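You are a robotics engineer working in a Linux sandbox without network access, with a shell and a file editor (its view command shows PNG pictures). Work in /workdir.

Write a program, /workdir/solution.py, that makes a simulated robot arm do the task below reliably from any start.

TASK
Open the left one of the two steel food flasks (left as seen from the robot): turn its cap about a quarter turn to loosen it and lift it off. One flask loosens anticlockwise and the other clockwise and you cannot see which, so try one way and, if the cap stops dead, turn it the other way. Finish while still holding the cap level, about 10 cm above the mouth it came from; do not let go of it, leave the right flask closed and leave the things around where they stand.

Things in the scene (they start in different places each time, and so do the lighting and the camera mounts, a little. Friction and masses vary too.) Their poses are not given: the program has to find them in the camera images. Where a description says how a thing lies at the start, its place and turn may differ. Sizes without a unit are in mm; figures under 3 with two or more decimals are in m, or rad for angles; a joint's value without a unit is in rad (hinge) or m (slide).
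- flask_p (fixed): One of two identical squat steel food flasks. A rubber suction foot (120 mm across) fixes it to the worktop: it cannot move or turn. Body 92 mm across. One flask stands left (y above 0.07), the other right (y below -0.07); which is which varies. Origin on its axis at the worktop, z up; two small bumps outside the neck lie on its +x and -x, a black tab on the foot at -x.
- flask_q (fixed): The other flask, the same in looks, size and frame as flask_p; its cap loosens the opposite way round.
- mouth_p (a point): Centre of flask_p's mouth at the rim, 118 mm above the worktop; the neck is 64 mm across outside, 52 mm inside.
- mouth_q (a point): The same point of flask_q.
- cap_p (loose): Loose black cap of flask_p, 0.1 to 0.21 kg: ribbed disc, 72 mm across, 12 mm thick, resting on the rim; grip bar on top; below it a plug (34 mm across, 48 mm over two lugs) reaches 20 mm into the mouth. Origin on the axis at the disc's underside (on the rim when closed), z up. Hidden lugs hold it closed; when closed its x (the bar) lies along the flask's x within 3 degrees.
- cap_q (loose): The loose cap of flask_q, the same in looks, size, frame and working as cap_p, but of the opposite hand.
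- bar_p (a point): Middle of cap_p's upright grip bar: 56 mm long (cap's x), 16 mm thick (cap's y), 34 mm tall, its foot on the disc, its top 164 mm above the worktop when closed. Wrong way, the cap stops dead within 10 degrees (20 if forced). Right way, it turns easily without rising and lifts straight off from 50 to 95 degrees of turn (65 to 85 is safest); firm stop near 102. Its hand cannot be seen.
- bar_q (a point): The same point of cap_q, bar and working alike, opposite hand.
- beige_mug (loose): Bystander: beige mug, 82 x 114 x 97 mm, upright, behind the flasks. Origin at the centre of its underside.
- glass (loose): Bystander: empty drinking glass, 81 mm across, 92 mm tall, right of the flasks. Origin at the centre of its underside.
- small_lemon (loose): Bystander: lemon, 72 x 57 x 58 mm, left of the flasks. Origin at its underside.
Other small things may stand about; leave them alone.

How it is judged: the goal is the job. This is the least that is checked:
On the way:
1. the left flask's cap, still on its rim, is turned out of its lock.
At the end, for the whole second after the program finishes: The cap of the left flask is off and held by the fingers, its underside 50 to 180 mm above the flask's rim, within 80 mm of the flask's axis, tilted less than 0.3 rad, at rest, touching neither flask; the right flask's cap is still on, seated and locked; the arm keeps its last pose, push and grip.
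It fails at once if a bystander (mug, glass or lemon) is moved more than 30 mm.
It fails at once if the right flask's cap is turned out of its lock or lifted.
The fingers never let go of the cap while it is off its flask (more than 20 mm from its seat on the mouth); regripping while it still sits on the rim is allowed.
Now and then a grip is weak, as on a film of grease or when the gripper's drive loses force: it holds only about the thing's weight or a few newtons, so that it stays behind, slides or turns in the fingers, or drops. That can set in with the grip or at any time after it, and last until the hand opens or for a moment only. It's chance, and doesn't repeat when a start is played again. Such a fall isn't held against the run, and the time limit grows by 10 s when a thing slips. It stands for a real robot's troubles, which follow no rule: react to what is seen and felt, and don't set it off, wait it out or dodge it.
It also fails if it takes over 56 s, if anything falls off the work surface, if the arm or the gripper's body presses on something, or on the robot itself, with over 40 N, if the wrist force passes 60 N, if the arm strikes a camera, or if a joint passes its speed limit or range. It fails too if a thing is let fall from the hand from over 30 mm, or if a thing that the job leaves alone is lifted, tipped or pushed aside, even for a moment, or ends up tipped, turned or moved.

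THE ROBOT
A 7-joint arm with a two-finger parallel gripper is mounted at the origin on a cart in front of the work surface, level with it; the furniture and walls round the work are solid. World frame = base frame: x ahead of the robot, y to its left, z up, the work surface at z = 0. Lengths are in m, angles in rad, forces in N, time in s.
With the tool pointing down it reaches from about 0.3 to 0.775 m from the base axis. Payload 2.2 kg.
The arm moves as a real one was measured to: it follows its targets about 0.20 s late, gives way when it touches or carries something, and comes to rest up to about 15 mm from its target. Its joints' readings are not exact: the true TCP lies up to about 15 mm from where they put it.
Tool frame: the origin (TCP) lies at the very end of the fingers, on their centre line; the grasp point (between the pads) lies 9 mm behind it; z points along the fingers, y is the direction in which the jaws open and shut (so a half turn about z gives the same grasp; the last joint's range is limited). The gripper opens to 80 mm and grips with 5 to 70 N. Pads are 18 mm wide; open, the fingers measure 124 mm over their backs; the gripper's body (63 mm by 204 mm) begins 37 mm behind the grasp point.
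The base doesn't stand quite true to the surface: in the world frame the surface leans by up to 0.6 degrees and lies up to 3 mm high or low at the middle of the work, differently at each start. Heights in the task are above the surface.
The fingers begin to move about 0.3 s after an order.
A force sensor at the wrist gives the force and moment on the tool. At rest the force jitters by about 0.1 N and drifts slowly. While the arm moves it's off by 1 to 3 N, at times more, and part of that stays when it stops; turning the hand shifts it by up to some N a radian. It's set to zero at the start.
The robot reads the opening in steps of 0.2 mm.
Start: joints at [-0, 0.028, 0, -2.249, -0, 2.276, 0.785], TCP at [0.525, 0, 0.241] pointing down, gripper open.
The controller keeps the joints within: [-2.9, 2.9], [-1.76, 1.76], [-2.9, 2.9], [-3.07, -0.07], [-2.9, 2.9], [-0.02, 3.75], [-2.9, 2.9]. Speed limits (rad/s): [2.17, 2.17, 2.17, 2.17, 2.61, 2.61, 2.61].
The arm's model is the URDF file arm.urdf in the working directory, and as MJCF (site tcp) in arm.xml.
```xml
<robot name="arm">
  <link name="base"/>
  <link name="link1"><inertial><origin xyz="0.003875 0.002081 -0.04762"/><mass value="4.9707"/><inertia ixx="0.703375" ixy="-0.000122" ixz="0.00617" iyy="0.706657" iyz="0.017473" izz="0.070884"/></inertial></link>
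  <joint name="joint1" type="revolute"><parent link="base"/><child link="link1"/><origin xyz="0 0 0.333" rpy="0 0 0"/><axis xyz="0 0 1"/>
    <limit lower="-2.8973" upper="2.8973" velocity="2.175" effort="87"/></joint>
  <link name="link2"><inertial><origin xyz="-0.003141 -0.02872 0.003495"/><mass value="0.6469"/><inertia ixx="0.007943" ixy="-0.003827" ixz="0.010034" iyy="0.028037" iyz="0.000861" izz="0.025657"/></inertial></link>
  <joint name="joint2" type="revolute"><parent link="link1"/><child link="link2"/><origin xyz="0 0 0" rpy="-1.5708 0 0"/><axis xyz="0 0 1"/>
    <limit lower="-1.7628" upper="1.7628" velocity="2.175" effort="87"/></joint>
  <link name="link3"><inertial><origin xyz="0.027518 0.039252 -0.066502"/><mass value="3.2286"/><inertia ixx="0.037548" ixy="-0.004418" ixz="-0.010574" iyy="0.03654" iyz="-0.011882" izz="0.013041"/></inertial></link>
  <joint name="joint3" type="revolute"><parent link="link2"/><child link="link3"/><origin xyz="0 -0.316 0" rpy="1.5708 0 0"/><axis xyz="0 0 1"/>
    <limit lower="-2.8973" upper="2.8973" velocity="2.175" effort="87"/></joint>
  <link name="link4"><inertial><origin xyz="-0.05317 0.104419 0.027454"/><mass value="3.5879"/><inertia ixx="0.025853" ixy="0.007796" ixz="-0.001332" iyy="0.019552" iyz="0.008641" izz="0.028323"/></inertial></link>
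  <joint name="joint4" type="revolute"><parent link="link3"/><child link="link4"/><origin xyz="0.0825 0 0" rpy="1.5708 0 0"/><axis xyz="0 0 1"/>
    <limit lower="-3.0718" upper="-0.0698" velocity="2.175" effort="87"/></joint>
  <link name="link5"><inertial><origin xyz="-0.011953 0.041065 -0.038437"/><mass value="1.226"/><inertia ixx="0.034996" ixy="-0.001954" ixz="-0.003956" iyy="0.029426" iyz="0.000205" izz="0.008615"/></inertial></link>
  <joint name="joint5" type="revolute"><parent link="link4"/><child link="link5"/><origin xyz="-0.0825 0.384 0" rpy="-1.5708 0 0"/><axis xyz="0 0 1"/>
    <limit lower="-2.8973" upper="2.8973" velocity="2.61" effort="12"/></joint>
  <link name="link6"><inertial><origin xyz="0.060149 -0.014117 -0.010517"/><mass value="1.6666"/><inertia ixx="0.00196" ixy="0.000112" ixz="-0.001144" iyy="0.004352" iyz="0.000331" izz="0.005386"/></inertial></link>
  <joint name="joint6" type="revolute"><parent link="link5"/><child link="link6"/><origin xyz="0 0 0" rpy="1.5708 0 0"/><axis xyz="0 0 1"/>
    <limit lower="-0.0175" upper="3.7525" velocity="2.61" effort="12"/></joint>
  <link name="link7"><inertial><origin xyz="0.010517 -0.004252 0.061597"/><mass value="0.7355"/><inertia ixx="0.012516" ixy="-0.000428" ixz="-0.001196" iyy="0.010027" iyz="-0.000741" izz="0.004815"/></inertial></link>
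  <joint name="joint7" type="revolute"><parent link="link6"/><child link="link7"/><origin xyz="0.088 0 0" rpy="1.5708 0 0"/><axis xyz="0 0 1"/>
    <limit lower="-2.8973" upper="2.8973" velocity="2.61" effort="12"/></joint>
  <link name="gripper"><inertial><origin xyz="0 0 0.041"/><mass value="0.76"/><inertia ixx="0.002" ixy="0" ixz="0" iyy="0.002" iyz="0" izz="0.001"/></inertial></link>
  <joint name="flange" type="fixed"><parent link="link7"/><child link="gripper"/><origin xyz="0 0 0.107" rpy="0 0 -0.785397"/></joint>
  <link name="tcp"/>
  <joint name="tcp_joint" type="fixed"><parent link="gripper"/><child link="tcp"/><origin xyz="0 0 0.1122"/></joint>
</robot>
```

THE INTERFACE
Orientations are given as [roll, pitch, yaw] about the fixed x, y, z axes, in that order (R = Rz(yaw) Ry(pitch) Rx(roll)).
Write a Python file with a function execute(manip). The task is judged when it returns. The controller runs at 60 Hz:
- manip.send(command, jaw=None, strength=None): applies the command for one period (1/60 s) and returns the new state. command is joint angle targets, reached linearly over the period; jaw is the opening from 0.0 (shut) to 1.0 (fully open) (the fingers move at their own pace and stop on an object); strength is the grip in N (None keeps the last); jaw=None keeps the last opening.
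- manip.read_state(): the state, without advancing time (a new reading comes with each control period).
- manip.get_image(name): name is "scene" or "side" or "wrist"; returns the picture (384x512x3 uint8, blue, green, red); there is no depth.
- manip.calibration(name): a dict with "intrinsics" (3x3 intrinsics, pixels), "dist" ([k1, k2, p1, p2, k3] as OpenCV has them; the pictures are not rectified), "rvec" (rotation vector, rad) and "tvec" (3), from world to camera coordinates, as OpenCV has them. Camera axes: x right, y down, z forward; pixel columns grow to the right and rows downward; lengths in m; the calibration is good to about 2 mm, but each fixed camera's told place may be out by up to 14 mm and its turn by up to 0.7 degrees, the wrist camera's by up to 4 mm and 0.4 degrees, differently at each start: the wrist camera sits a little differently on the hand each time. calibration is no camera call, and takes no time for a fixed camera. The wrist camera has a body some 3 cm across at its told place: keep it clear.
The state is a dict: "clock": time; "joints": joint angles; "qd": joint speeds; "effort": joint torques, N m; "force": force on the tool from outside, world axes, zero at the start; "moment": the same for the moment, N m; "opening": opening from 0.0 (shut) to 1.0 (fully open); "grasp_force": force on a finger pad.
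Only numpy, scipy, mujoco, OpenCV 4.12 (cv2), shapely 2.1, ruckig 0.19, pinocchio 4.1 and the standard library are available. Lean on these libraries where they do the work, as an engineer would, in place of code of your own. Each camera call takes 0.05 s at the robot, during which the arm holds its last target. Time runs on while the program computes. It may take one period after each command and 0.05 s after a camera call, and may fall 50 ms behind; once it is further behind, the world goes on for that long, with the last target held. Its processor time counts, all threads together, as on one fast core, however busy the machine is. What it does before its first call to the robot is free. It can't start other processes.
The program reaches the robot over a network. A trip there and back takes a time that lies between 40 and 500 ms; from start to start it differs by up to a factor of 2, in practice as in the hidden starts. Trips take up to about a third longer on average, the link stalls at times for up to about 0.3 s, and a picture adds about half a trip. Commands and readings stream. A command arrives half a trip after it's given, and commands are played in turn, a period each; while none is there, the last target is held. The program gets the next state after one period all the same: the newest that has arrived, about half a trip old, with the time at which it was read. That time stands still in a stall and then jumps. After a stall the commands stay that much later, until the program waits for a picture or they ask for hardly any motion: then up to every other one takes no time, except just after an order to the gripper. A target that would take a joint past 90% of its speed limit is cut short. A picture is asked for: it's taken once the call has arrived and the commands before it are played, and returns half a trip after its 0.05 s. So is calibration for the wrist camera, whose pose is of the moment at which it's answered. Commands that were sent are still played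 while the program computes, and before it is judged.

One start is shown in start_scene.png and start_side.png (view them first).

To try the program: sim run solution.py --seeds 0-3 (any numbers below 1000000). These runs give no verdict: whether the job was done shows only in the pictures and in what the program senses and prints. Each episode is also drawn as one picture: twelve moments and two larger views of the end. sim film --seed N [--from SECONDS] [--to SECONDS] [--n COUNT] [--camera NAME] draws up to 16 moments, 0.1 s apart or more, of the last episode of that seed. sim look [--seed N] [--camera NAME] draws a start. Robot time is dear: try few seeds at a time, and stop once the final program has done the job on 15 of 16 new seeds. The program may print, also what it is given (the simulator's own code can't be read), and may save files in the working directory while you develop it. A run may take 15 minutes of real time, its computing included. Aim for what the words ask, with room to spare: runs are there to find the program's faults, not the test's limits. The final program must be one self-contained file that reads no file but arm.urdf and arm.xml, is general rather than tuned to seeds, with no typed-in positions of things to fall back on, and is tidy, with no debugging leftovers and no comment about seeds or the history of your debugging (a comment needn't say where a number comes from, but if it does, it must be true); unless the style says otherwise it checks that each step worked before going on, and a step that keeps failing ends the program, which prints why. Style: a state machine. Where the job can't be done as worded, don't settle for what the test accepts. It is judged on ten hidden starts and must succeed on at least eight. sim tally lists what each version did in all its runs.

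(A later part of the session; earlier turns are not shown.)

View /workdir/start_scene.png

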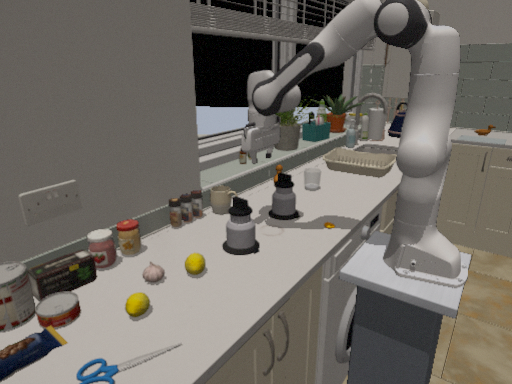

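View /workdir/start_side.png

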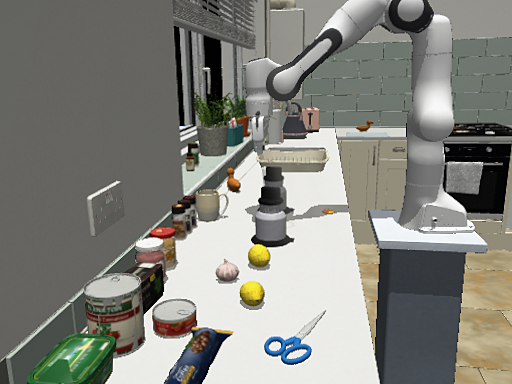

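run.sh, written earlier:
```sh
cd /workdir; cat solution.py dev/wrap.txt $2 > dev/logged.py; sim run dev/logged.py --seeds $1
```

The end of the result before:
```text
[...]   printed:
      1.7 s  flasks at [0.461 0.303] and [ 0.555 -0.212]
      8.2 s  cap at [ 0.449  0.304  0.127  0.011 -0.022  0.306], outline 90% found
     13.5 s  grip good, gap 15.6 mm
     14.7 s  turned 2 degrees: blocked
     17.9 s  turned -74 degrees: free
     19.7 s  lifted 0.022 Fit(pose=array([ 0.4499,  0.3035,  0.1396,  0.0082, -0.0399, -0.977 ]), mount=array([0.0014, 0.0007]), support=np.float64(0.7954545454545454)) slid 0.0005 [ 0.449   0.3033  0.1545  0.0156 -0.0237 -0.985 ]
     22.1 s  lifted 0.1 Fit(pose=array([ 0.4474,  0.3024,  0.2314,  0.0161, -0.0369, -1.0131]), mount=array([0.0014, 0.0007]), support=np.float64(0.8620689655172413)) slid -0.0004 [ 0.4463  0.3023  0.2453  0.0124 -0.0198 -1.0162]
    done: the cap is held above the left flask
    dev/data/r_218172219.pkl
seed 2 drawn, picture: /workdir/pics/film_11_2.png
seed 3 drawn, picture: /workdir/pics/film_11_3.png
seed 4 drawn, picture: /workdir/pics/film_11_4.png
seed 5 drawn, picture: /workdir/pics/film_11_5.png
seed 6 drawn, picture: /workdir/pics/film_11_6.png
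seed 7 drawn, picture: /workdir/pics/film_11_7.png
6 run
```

```bash
cd /workdir; rm -f dev/looks.txt; for s in $(seq 100 123); do sim look --seed $s --camera side | awk '{print $2}' >> dev/looks.txt; done
python3 - <<'EOF'
import cv2,numpy as np
I=[cv2.imread(l.strip())[110:300,110:400] for l in open('dev/looks.txt')]
cv2.imwrite('dev/v2.png',np.vstack([np.hstack(I[i:i+6]) for i in range(0,24,6)]))
EOF
python3 dev/show.py dev/data/r_218133277.pkl 0
```

View /workdir/dev/v2.png

View /workdir/dev/v.png

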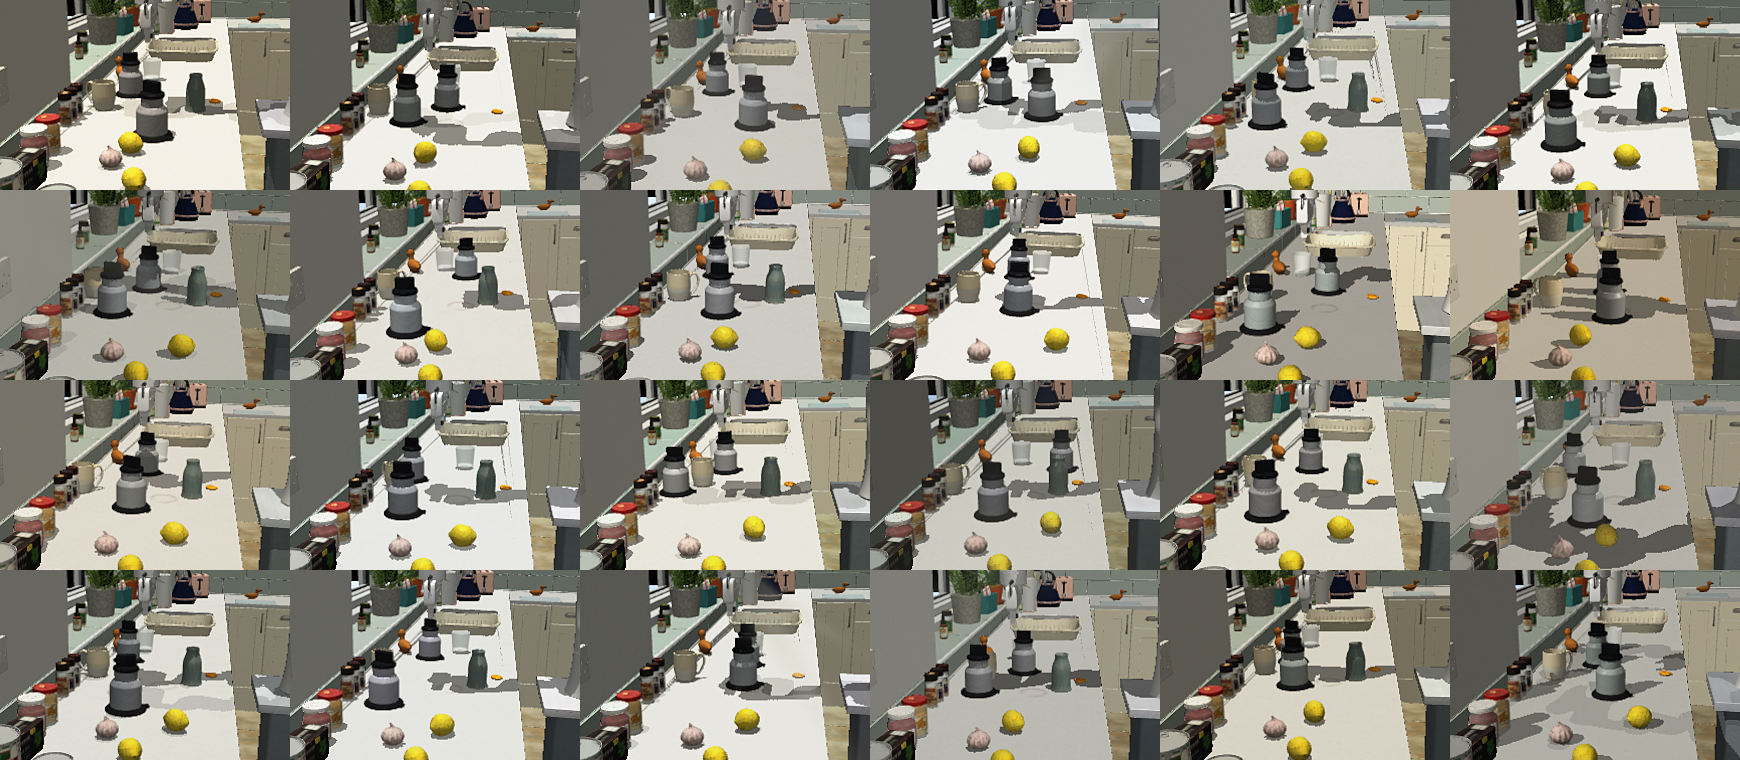

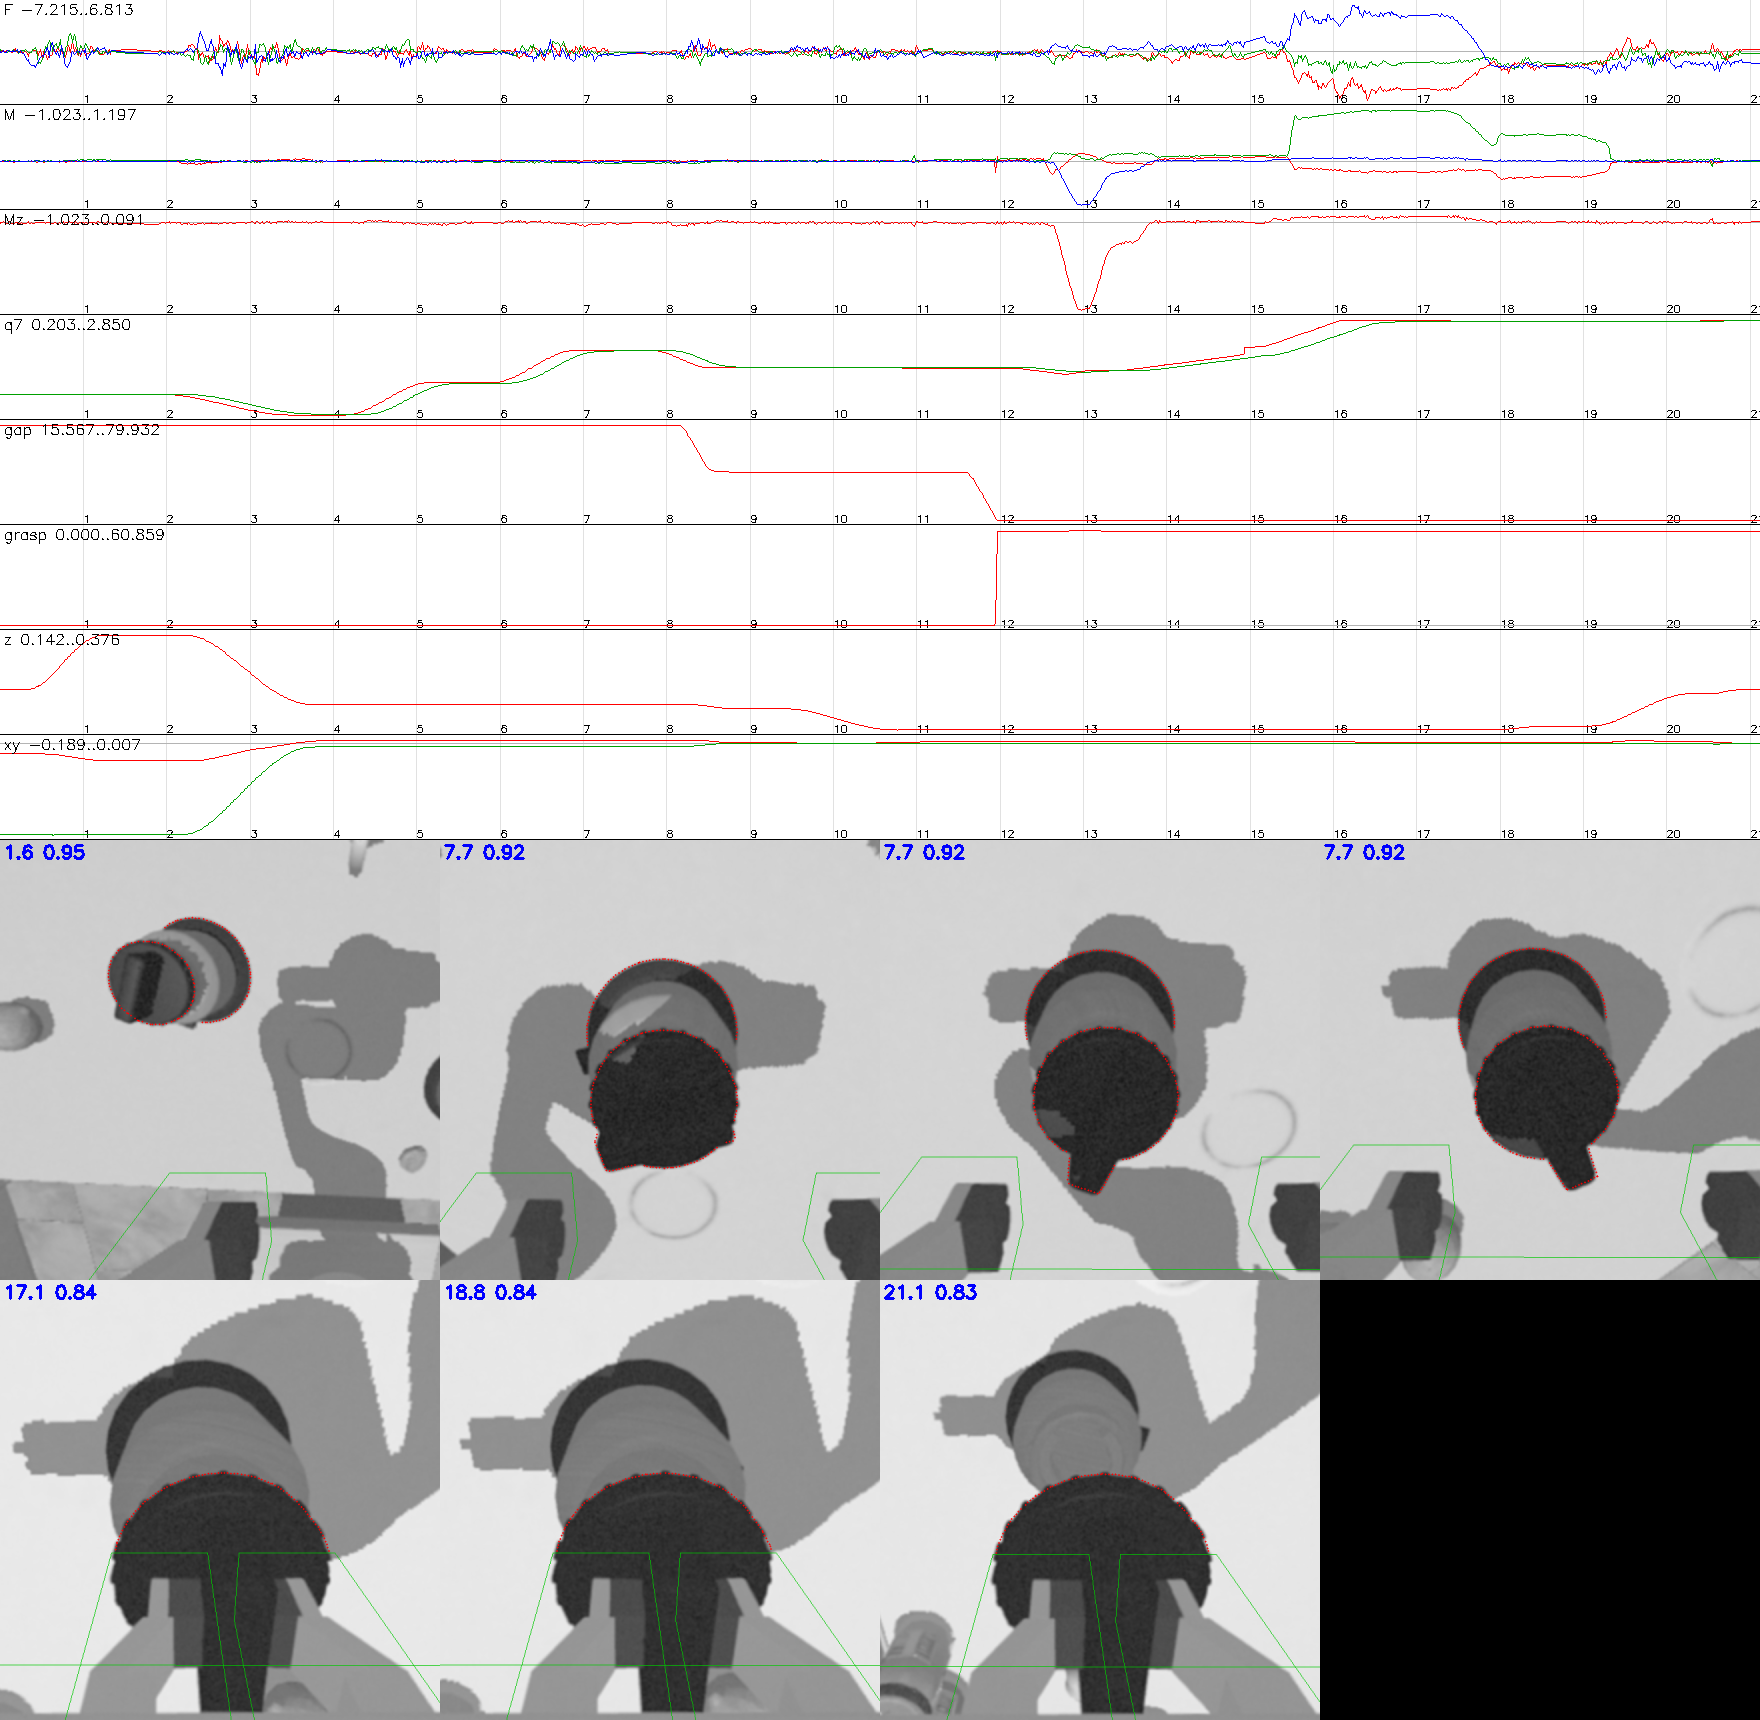

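```bash
cd /workdir; cat > dev/inj_drop.txt <<'EOF'
_st={'n':None,'z0':None}
_M=mujoco.MjModel.from_xml_path('arm.xml'); _D=mujoco.MjData(_M)
def INJECT(log,k):
    if not log: return k
    s=log[-1][2]; _D.qpos[:]=s['joints']; mujoco.mj_kinematics(_M,_D); z=_D.site_xpos[0][2]
    if _st['z0'] is None and s['grasp_force']>30: _st['z0']=z
    if _st['z0'] and _st['n'] is None and z>_st['z0']+DROP_AT: _st['n']=0; print('INJECT',s['clock'])
    if _st['n'] is not None:
        _st['n']+=1
        if _st['n']==1: return dict(jaw=0.0168/0.08)
        if _st['n']==DUR: return dict(jaw=0.0)
    return k
DROP_AT=0.06; DUR=14
EOF
bash dev/run.sh 104,105,110,114 dev/inj_drop.txt | cut -c1-220
```

```text
seed 104: ran (34.65 s, 0.88 s of it while the program computed)
  peaks (forces smoothed over 0.04 s; joint_speed as a share of its limit): {'wrist_N': 12.68, 'joint_speed': 0.49}
  printed:
      1.6 s  flasks at [0.653 0.175] and [ 0.605 -0.25 ]
      8.1 s  cap at [ 0.646  0.183  0.125 -0.005 -0.017 -0.393], outline 93% found
     12.7 s  grip good, gap 15.6 mm
     15.7 s  turned 76 degrees: free
     17.6 s  lifted 0.022 Fit(pose=array([ 0.6472,  0.186 ,  0.1393, -0.0041, -0.0242,  0.9436]), mount=array([0.0025, 0.0007]), support=np.float64(0.8941176470588236)) slid -0.0001 [ 0.6481  0.1864  0.1539 -0.0008 -0.02
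    INJECT 18.6333
     19.0 s  lift stopped: weak
     23.4 s  Fit(pose=array([ 0.6451,  0.1839,  0.126 ,  0.0215, -0.0564,  0.6701]), mount=array([0.0025, 0.0007]), support=np.float64(0.9802631578947368))
     27.7 s  grip good, gap 15.6 mm
     28.6 s  turned 73 degrees: free
     30.6 s  lifted 0.022 Fit(pose=array([ 0.6468,  0.1864,  0.1375,  0.0766, -0.0497,  0.8915]), mount=array([0.0025, 0.0007]), support=np.float64(0.8241758241758241)) slid 0.0012 [ 0.6457  0.1842  0.1547  0.0219 -0.069
     33.1 s  lifted 0.1 Fit(pose=array([0.6383, 0.1829, 0.2293, 0.0179, 0.0923, 0.9193]), mount=array([0.0025, 0.0007]), support=np.float64(0.8764044943820225)) slid -0.0007 [ 0.6382  0.1812  0.2445  0.019  -0.0562  0.92
    done: the cap is held above the left flask
    dev/data/r_218420461.pkl
seed 105: ran (51.76 s, 0.87 s of it while the program computed)
  peaks (forces smoothed over 0.04 s; joint_speed as a share of its limit): {'wrist_N': 12.52, 'joint_speed': 0.56}
  printed:
      1.7 s  flasks at [0.617 0.255] and [ 0.559 -0.3  ]
      8.6 s  cap at [ 0.605  0.266  0.126 -0.004 -0.016 -0.054], outline 92% found
     13.7 s  grip good, gap 15.6 mm
     16.7 s  turned 75 degrees: free
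     18.7 s  lifted 0.022 Fit(pose=array([ 0.6057,  0.2693,  0.1392,  0.018 , -0.0284,  1.2716]), mount=array([ 0.0001, -0.0035]), support=np.float64(0.8823529411764706)) slid -0.0005 [ 0.6061  0.2704  0.1545  0.0008 -0.
    INJECT 19.7667
     20.2 s  lift stopped: weak
     25.5 s  Fit(pose=array([0.603 , 0.2629, 0.1052, 0.0014, 0.104 , 0.2258]), mount=array([ 0.0001, -0.0035]), support=np.float64(0.6694915254237288))
     28.7 s  the fingers touched something on the way down
     31.0 s  Fit(pose=array([ 0.5988,  0.2628,  0.0998, -0.128 ,  0.1404, -0.8816]), mount=array([ 0.0001, -0.0035]), support=np.float64(0.6033057851239669))
     34.2 s  the fingers touched something on the way down
     36.5 s  Fit(pose=array([ 0.5985,  0.2684,  0.1007,  0.0355,  0.1588, -2.4532]), mount=array([ 0.0001, -0.0035]), support=np.float64(0.6335877862595419))
     40.3 s  the fingers touched something on the way down
     43.1 s  Fit(pose=array([ 0.6019,  0.2736,  0.0932,  0.1061,  0.071 , -3.0134]), mount=array([ 0.0001, -0.0035]), support=np.float64(0.6428571428571429))
     47.0 s  the fingers touched something on the way down
     50.3 s  Fit(pose=array([ 0.6027,  0.2752,  0.0935,  0.1819,  0.0527, -3.243 ]), mount=array([ 0.0001, -0.0035]), support=np.float64(0.583941605839416))
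    stopped: cap lost
    dev/data/r_218450427.pkl
seed 110: ran (35.26 s, 0.65 s of it while the program computed)
  peaks (forces smoothed over 0.04 s; joint_speed as a share of its limit): {'wrist_N': 12.58, 'joint_speed': 0.5}
  printed:
      1.8 s  flasks at [0.635 0.253] and [ 0.459 -0.154]
      8.3 s  cap at [ 0.624  0.261  0.127 -0.003 -0.032  0.136], outline 93% found
     13.4 s  grip good, gap 15.6 mm
     14.9 s  turned 5 degrees: blocked
     18.1 s  turned -73 degrees: free
     20.0 s  lifted 0.022 Fit(pose=array([ 0.6242,  0.2605,  0.1412,  0.0027, -0.0344, -1.1354]), mount=array([ 0.003 , -0.0002]), support=np.float64(0.8705882352941177)) slid -0.0006 [ 0.6238  0.2598  0.1549 -0.0017 -0.
    INJECT 21.05
     21.4 s  lift stopped: weak
     26.5 s  Fit(pose=array([ 0.6195,  0.2676,  0.0901,  0.0969, -0.0301, -2.5538]), mount=array([ 0.003 , -0.0002]), support=np.float64(0.6754385964912281))
     30.4 s  the fingers touched something on the way down
     33.6 s  Fit(pose=array([ 0.6229,  0.2702,  0.0951,  0.2172, -0.088 , -3.2021]), mount=array([ 0.003 , -0.0002]), support=np.float64(0.5652173913043478))
    stopped: cap lost
    dev/data/r_218420187.pkl
seed 114: ran (49.25 s, 0.66 s of it while the program computed)
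  peaks (forces smoothed over 0.04 s; joint_speed as a share of its limit): {'wrist_N': 21.39, 'joint_speed': 0.49}
  printed:
      1.6 s  flasks at [ 0.696 -0.005] and [ 0.542 -0.284]
      7.8 s  cap at [ 0.694  0.005  0.121 -0.021 -0.025 -0.014], outline 93% found
     12.7 s  grip good, gap 15.6 mm
     13.9 s  turned 4 degrees: blocked
     17.5 s  turned -57 degrees: blocked
     20.0 s  Fit(pose=array([ 0.6923,  0.0067,  0.1221, -0.0487, -0.0474, -1.0066]), mount=array([ 0.0024, -0.0001]), support=np.float64(0.9493670886075949))
     23.9 s  grip good, gap 15.6 mm
     25.3 s  turned -69 degrees: blocked
     27.2 s  lifted 0.022 Fit(pose=array([ 0.6928,  0.0064,  0.1329, -0.0611, -0.0594, -1.2179]), mount=array([ 0.0024, -0.0001]), support=np.float64(0.8620689655172413)) slid -0.0000 [ 0.6917  0.0074  0.149  -0.053  -0.
    INJECT 28.2917
     28.7 s  lift stopped: weak
     33.1 s  Fit(pose=array([ 0.6958,  0.0051,  0.1224, -0.0576, -0.0428, -1.2772]), mount=array([ 0.0024, -0.0001]), support=np.float64(0.9554140127388535))
     35.8 s  the fingers touched something on the way down
     38.0 s  Fit(pose=array([ 0.6959,  0.0051,  0.1226, -0.0558, -0.0488, -1.2934]), mount=array([ 0.0024, -0.0001]), support=np.float64(0.9556962025316456))
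     40.1 s  the fingers touched something on the way down
     42.3 s  Fit(pose=array([ 0.6961,  0.0054,  0.1225, -0.0523, -0.0466, -1.2928]), mount=array([ 0.0024, -0.0001]), support=np.float64(0.961038961038961))
     45.6 s  the fingers touched something on the way down
     47.8 s  Fit(pose=array([ 0.696 ,  0.0055,  0.1225, -0.0513, -0.0484, -1.2965]), mount=array([ 0.0024, -0.0001]), support=np.float64(0.949685534591195))
    stopped: the step 'approach' keeps failing
    dev/data/r_218450906.pkl
seed 104 drawn, picture: /workdir/pics/film_15_104.png
seed 105 drawn, picture: /workdir/pics/film_15_105.png
seed 110 drawn, picture: /workdir/pics/film_15_110.png
seed 114 drawn, picture: /workdir/pics/film_15_114.png
4 run
```

```bash
cd /workdir; python3 dev/show.py dev/data/r_218450906.pkl 10; cp dev/v.png dev/v2.png; sim film --seed 105 --from 19.7 --to 23.5 --n 16 --camera wrist; sim film --seed 110 --from 21 --to 22.5 --n 16 --camera wrist
```

View /workdir/dev/v2.png

View /workdir/pics/film_15_105.png

View /workdir/pics/film_15_110.png

```text
picture: /workdir/pics/part_0_105.png
picture: /workdir/pics/part_1_110.png
```

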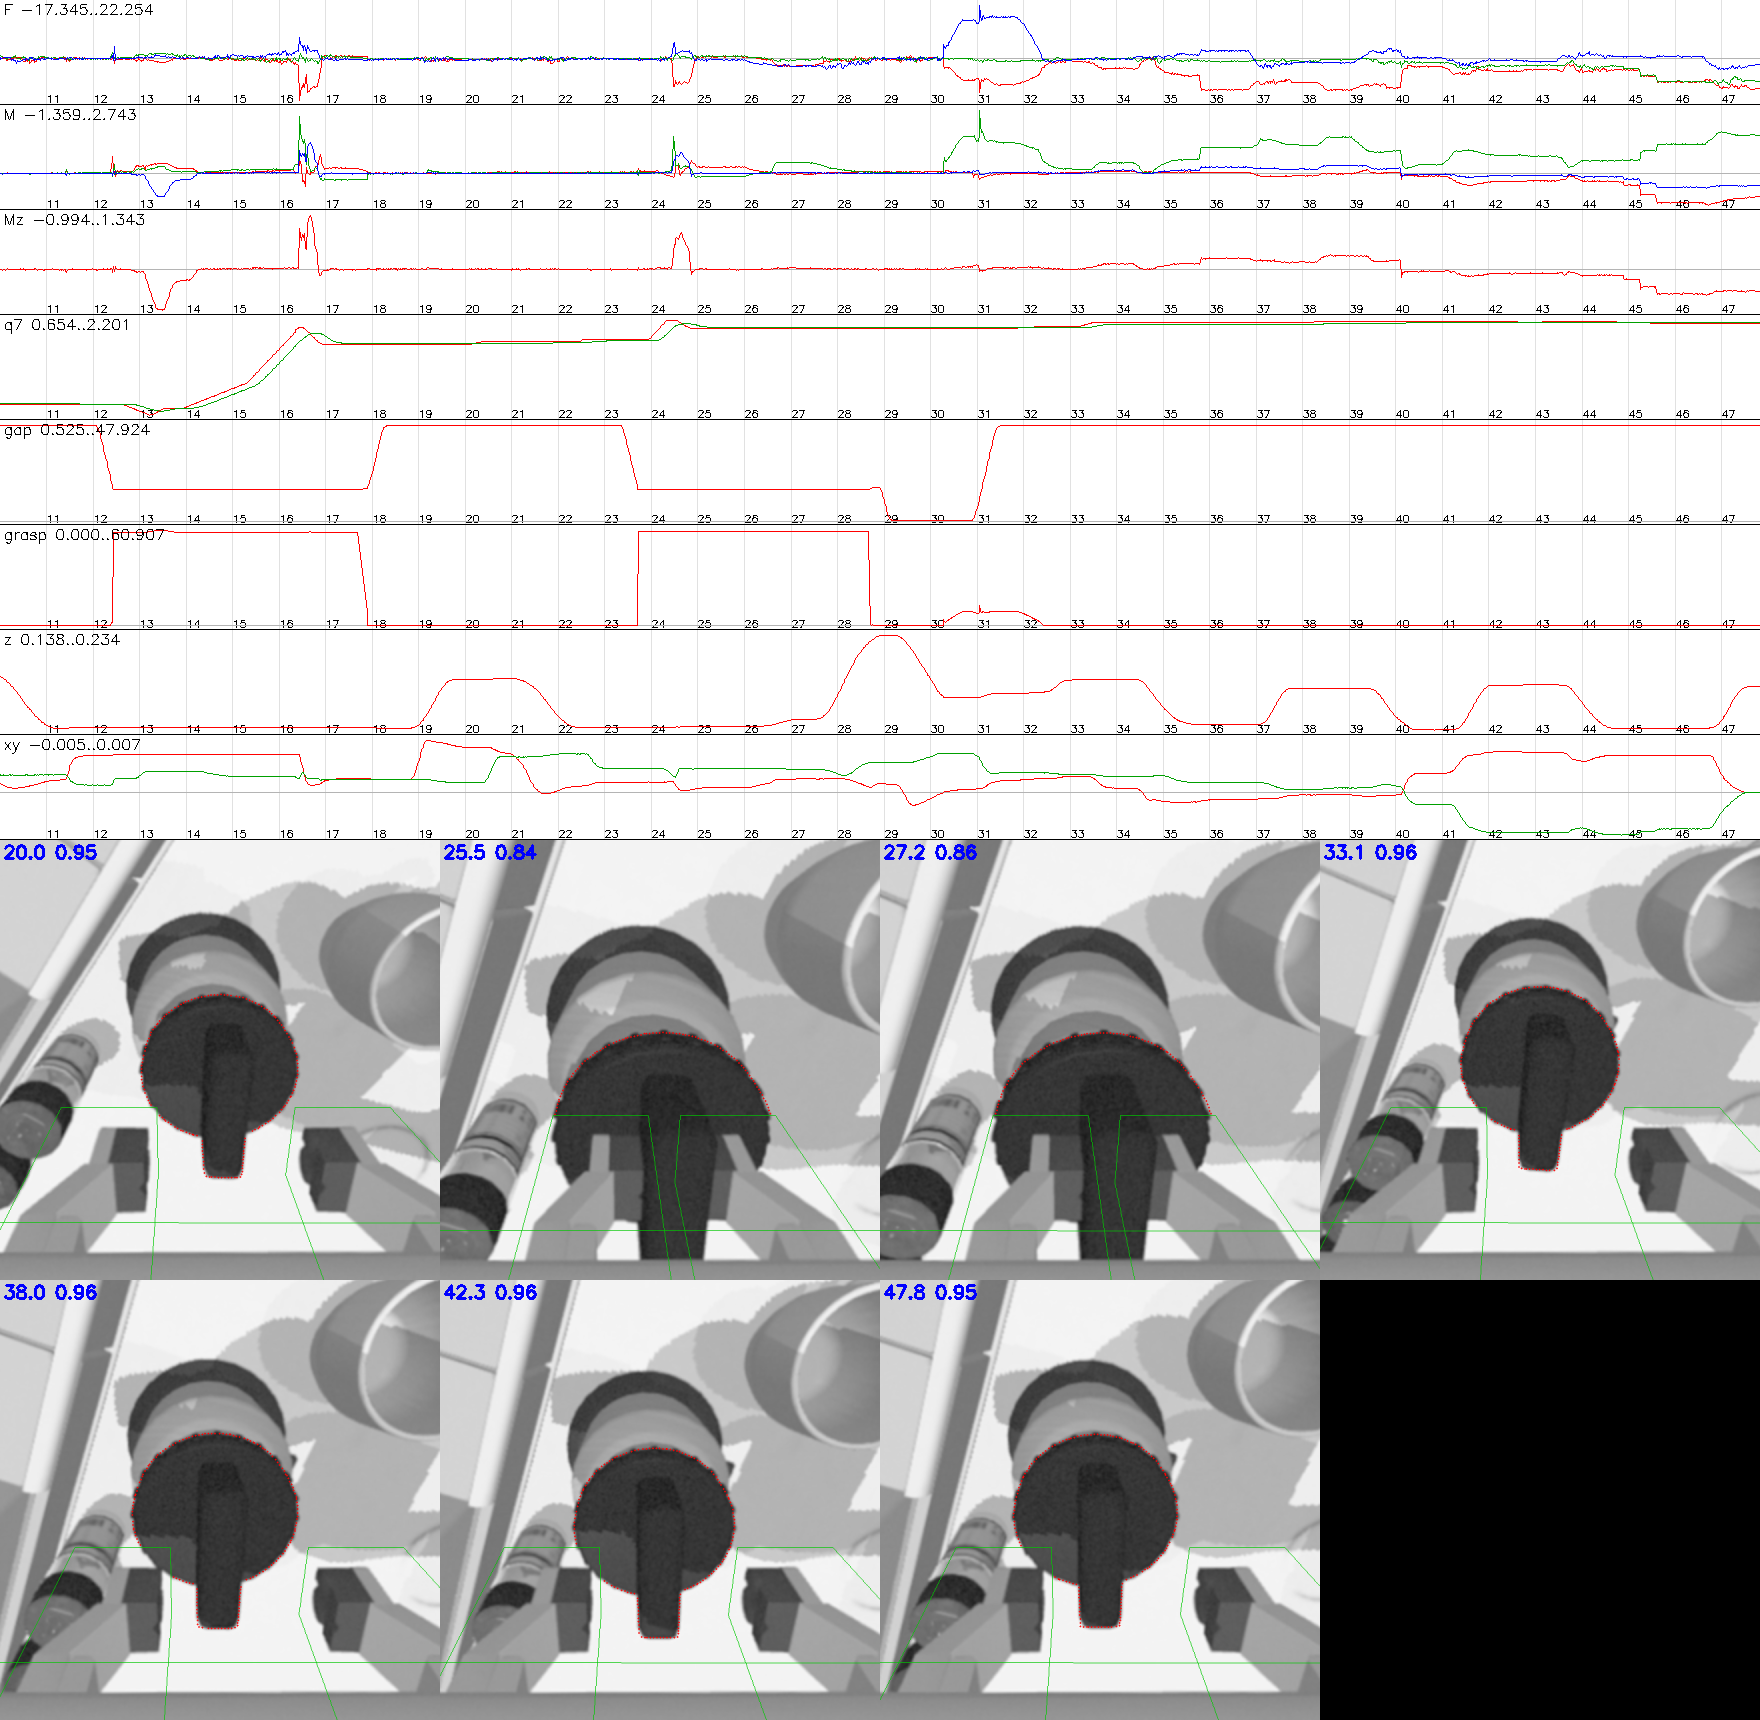

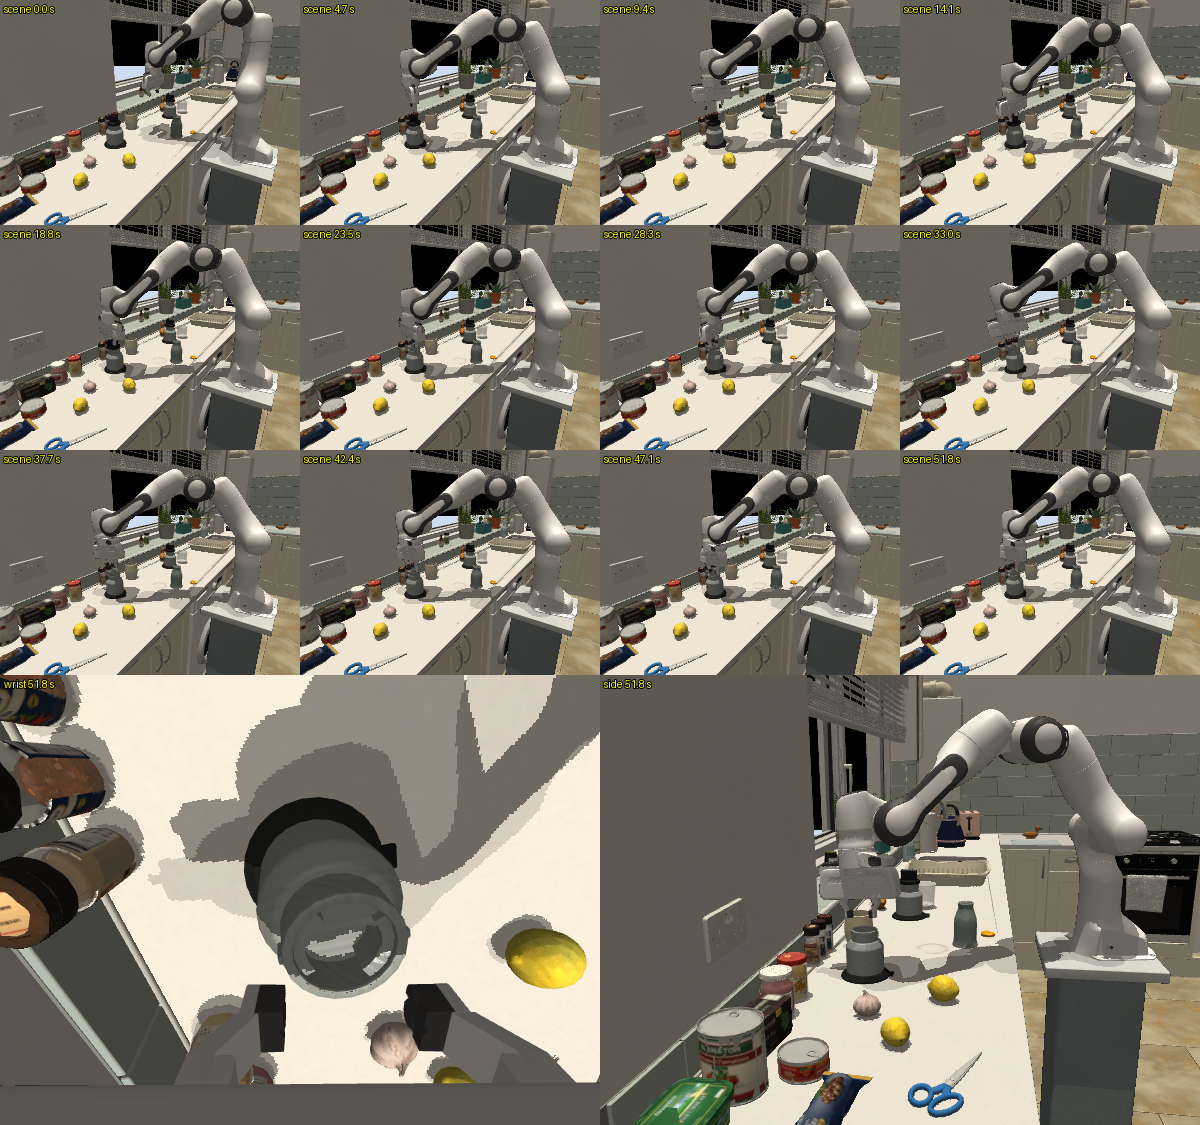

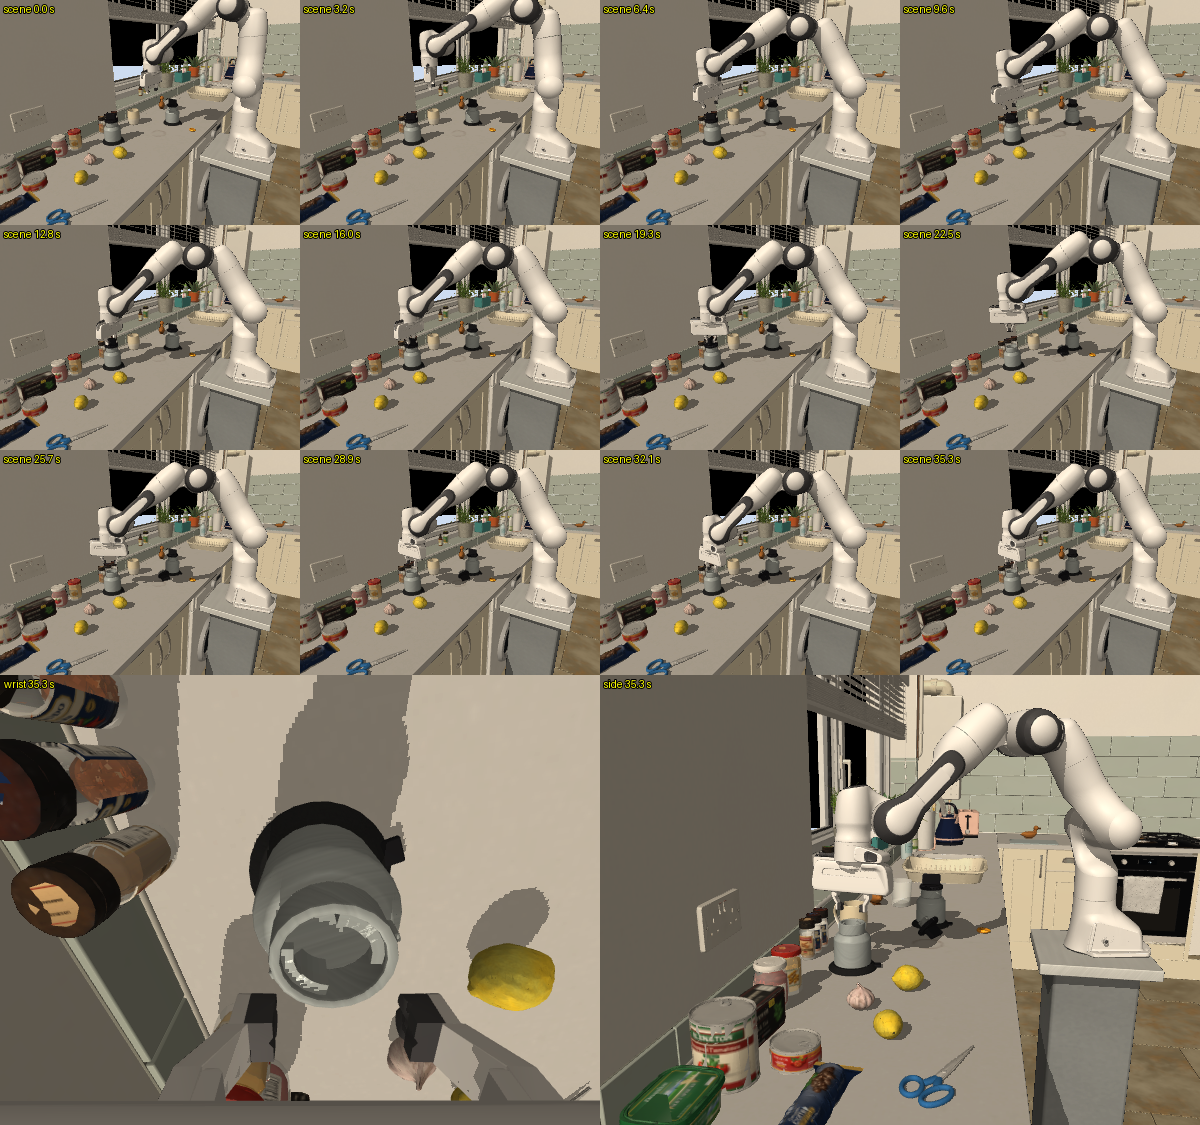

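View /workdir/pics/film_15_114.png

View /workdir/pics/part_1_110.png

View /workdir/pics/part_0_105.png

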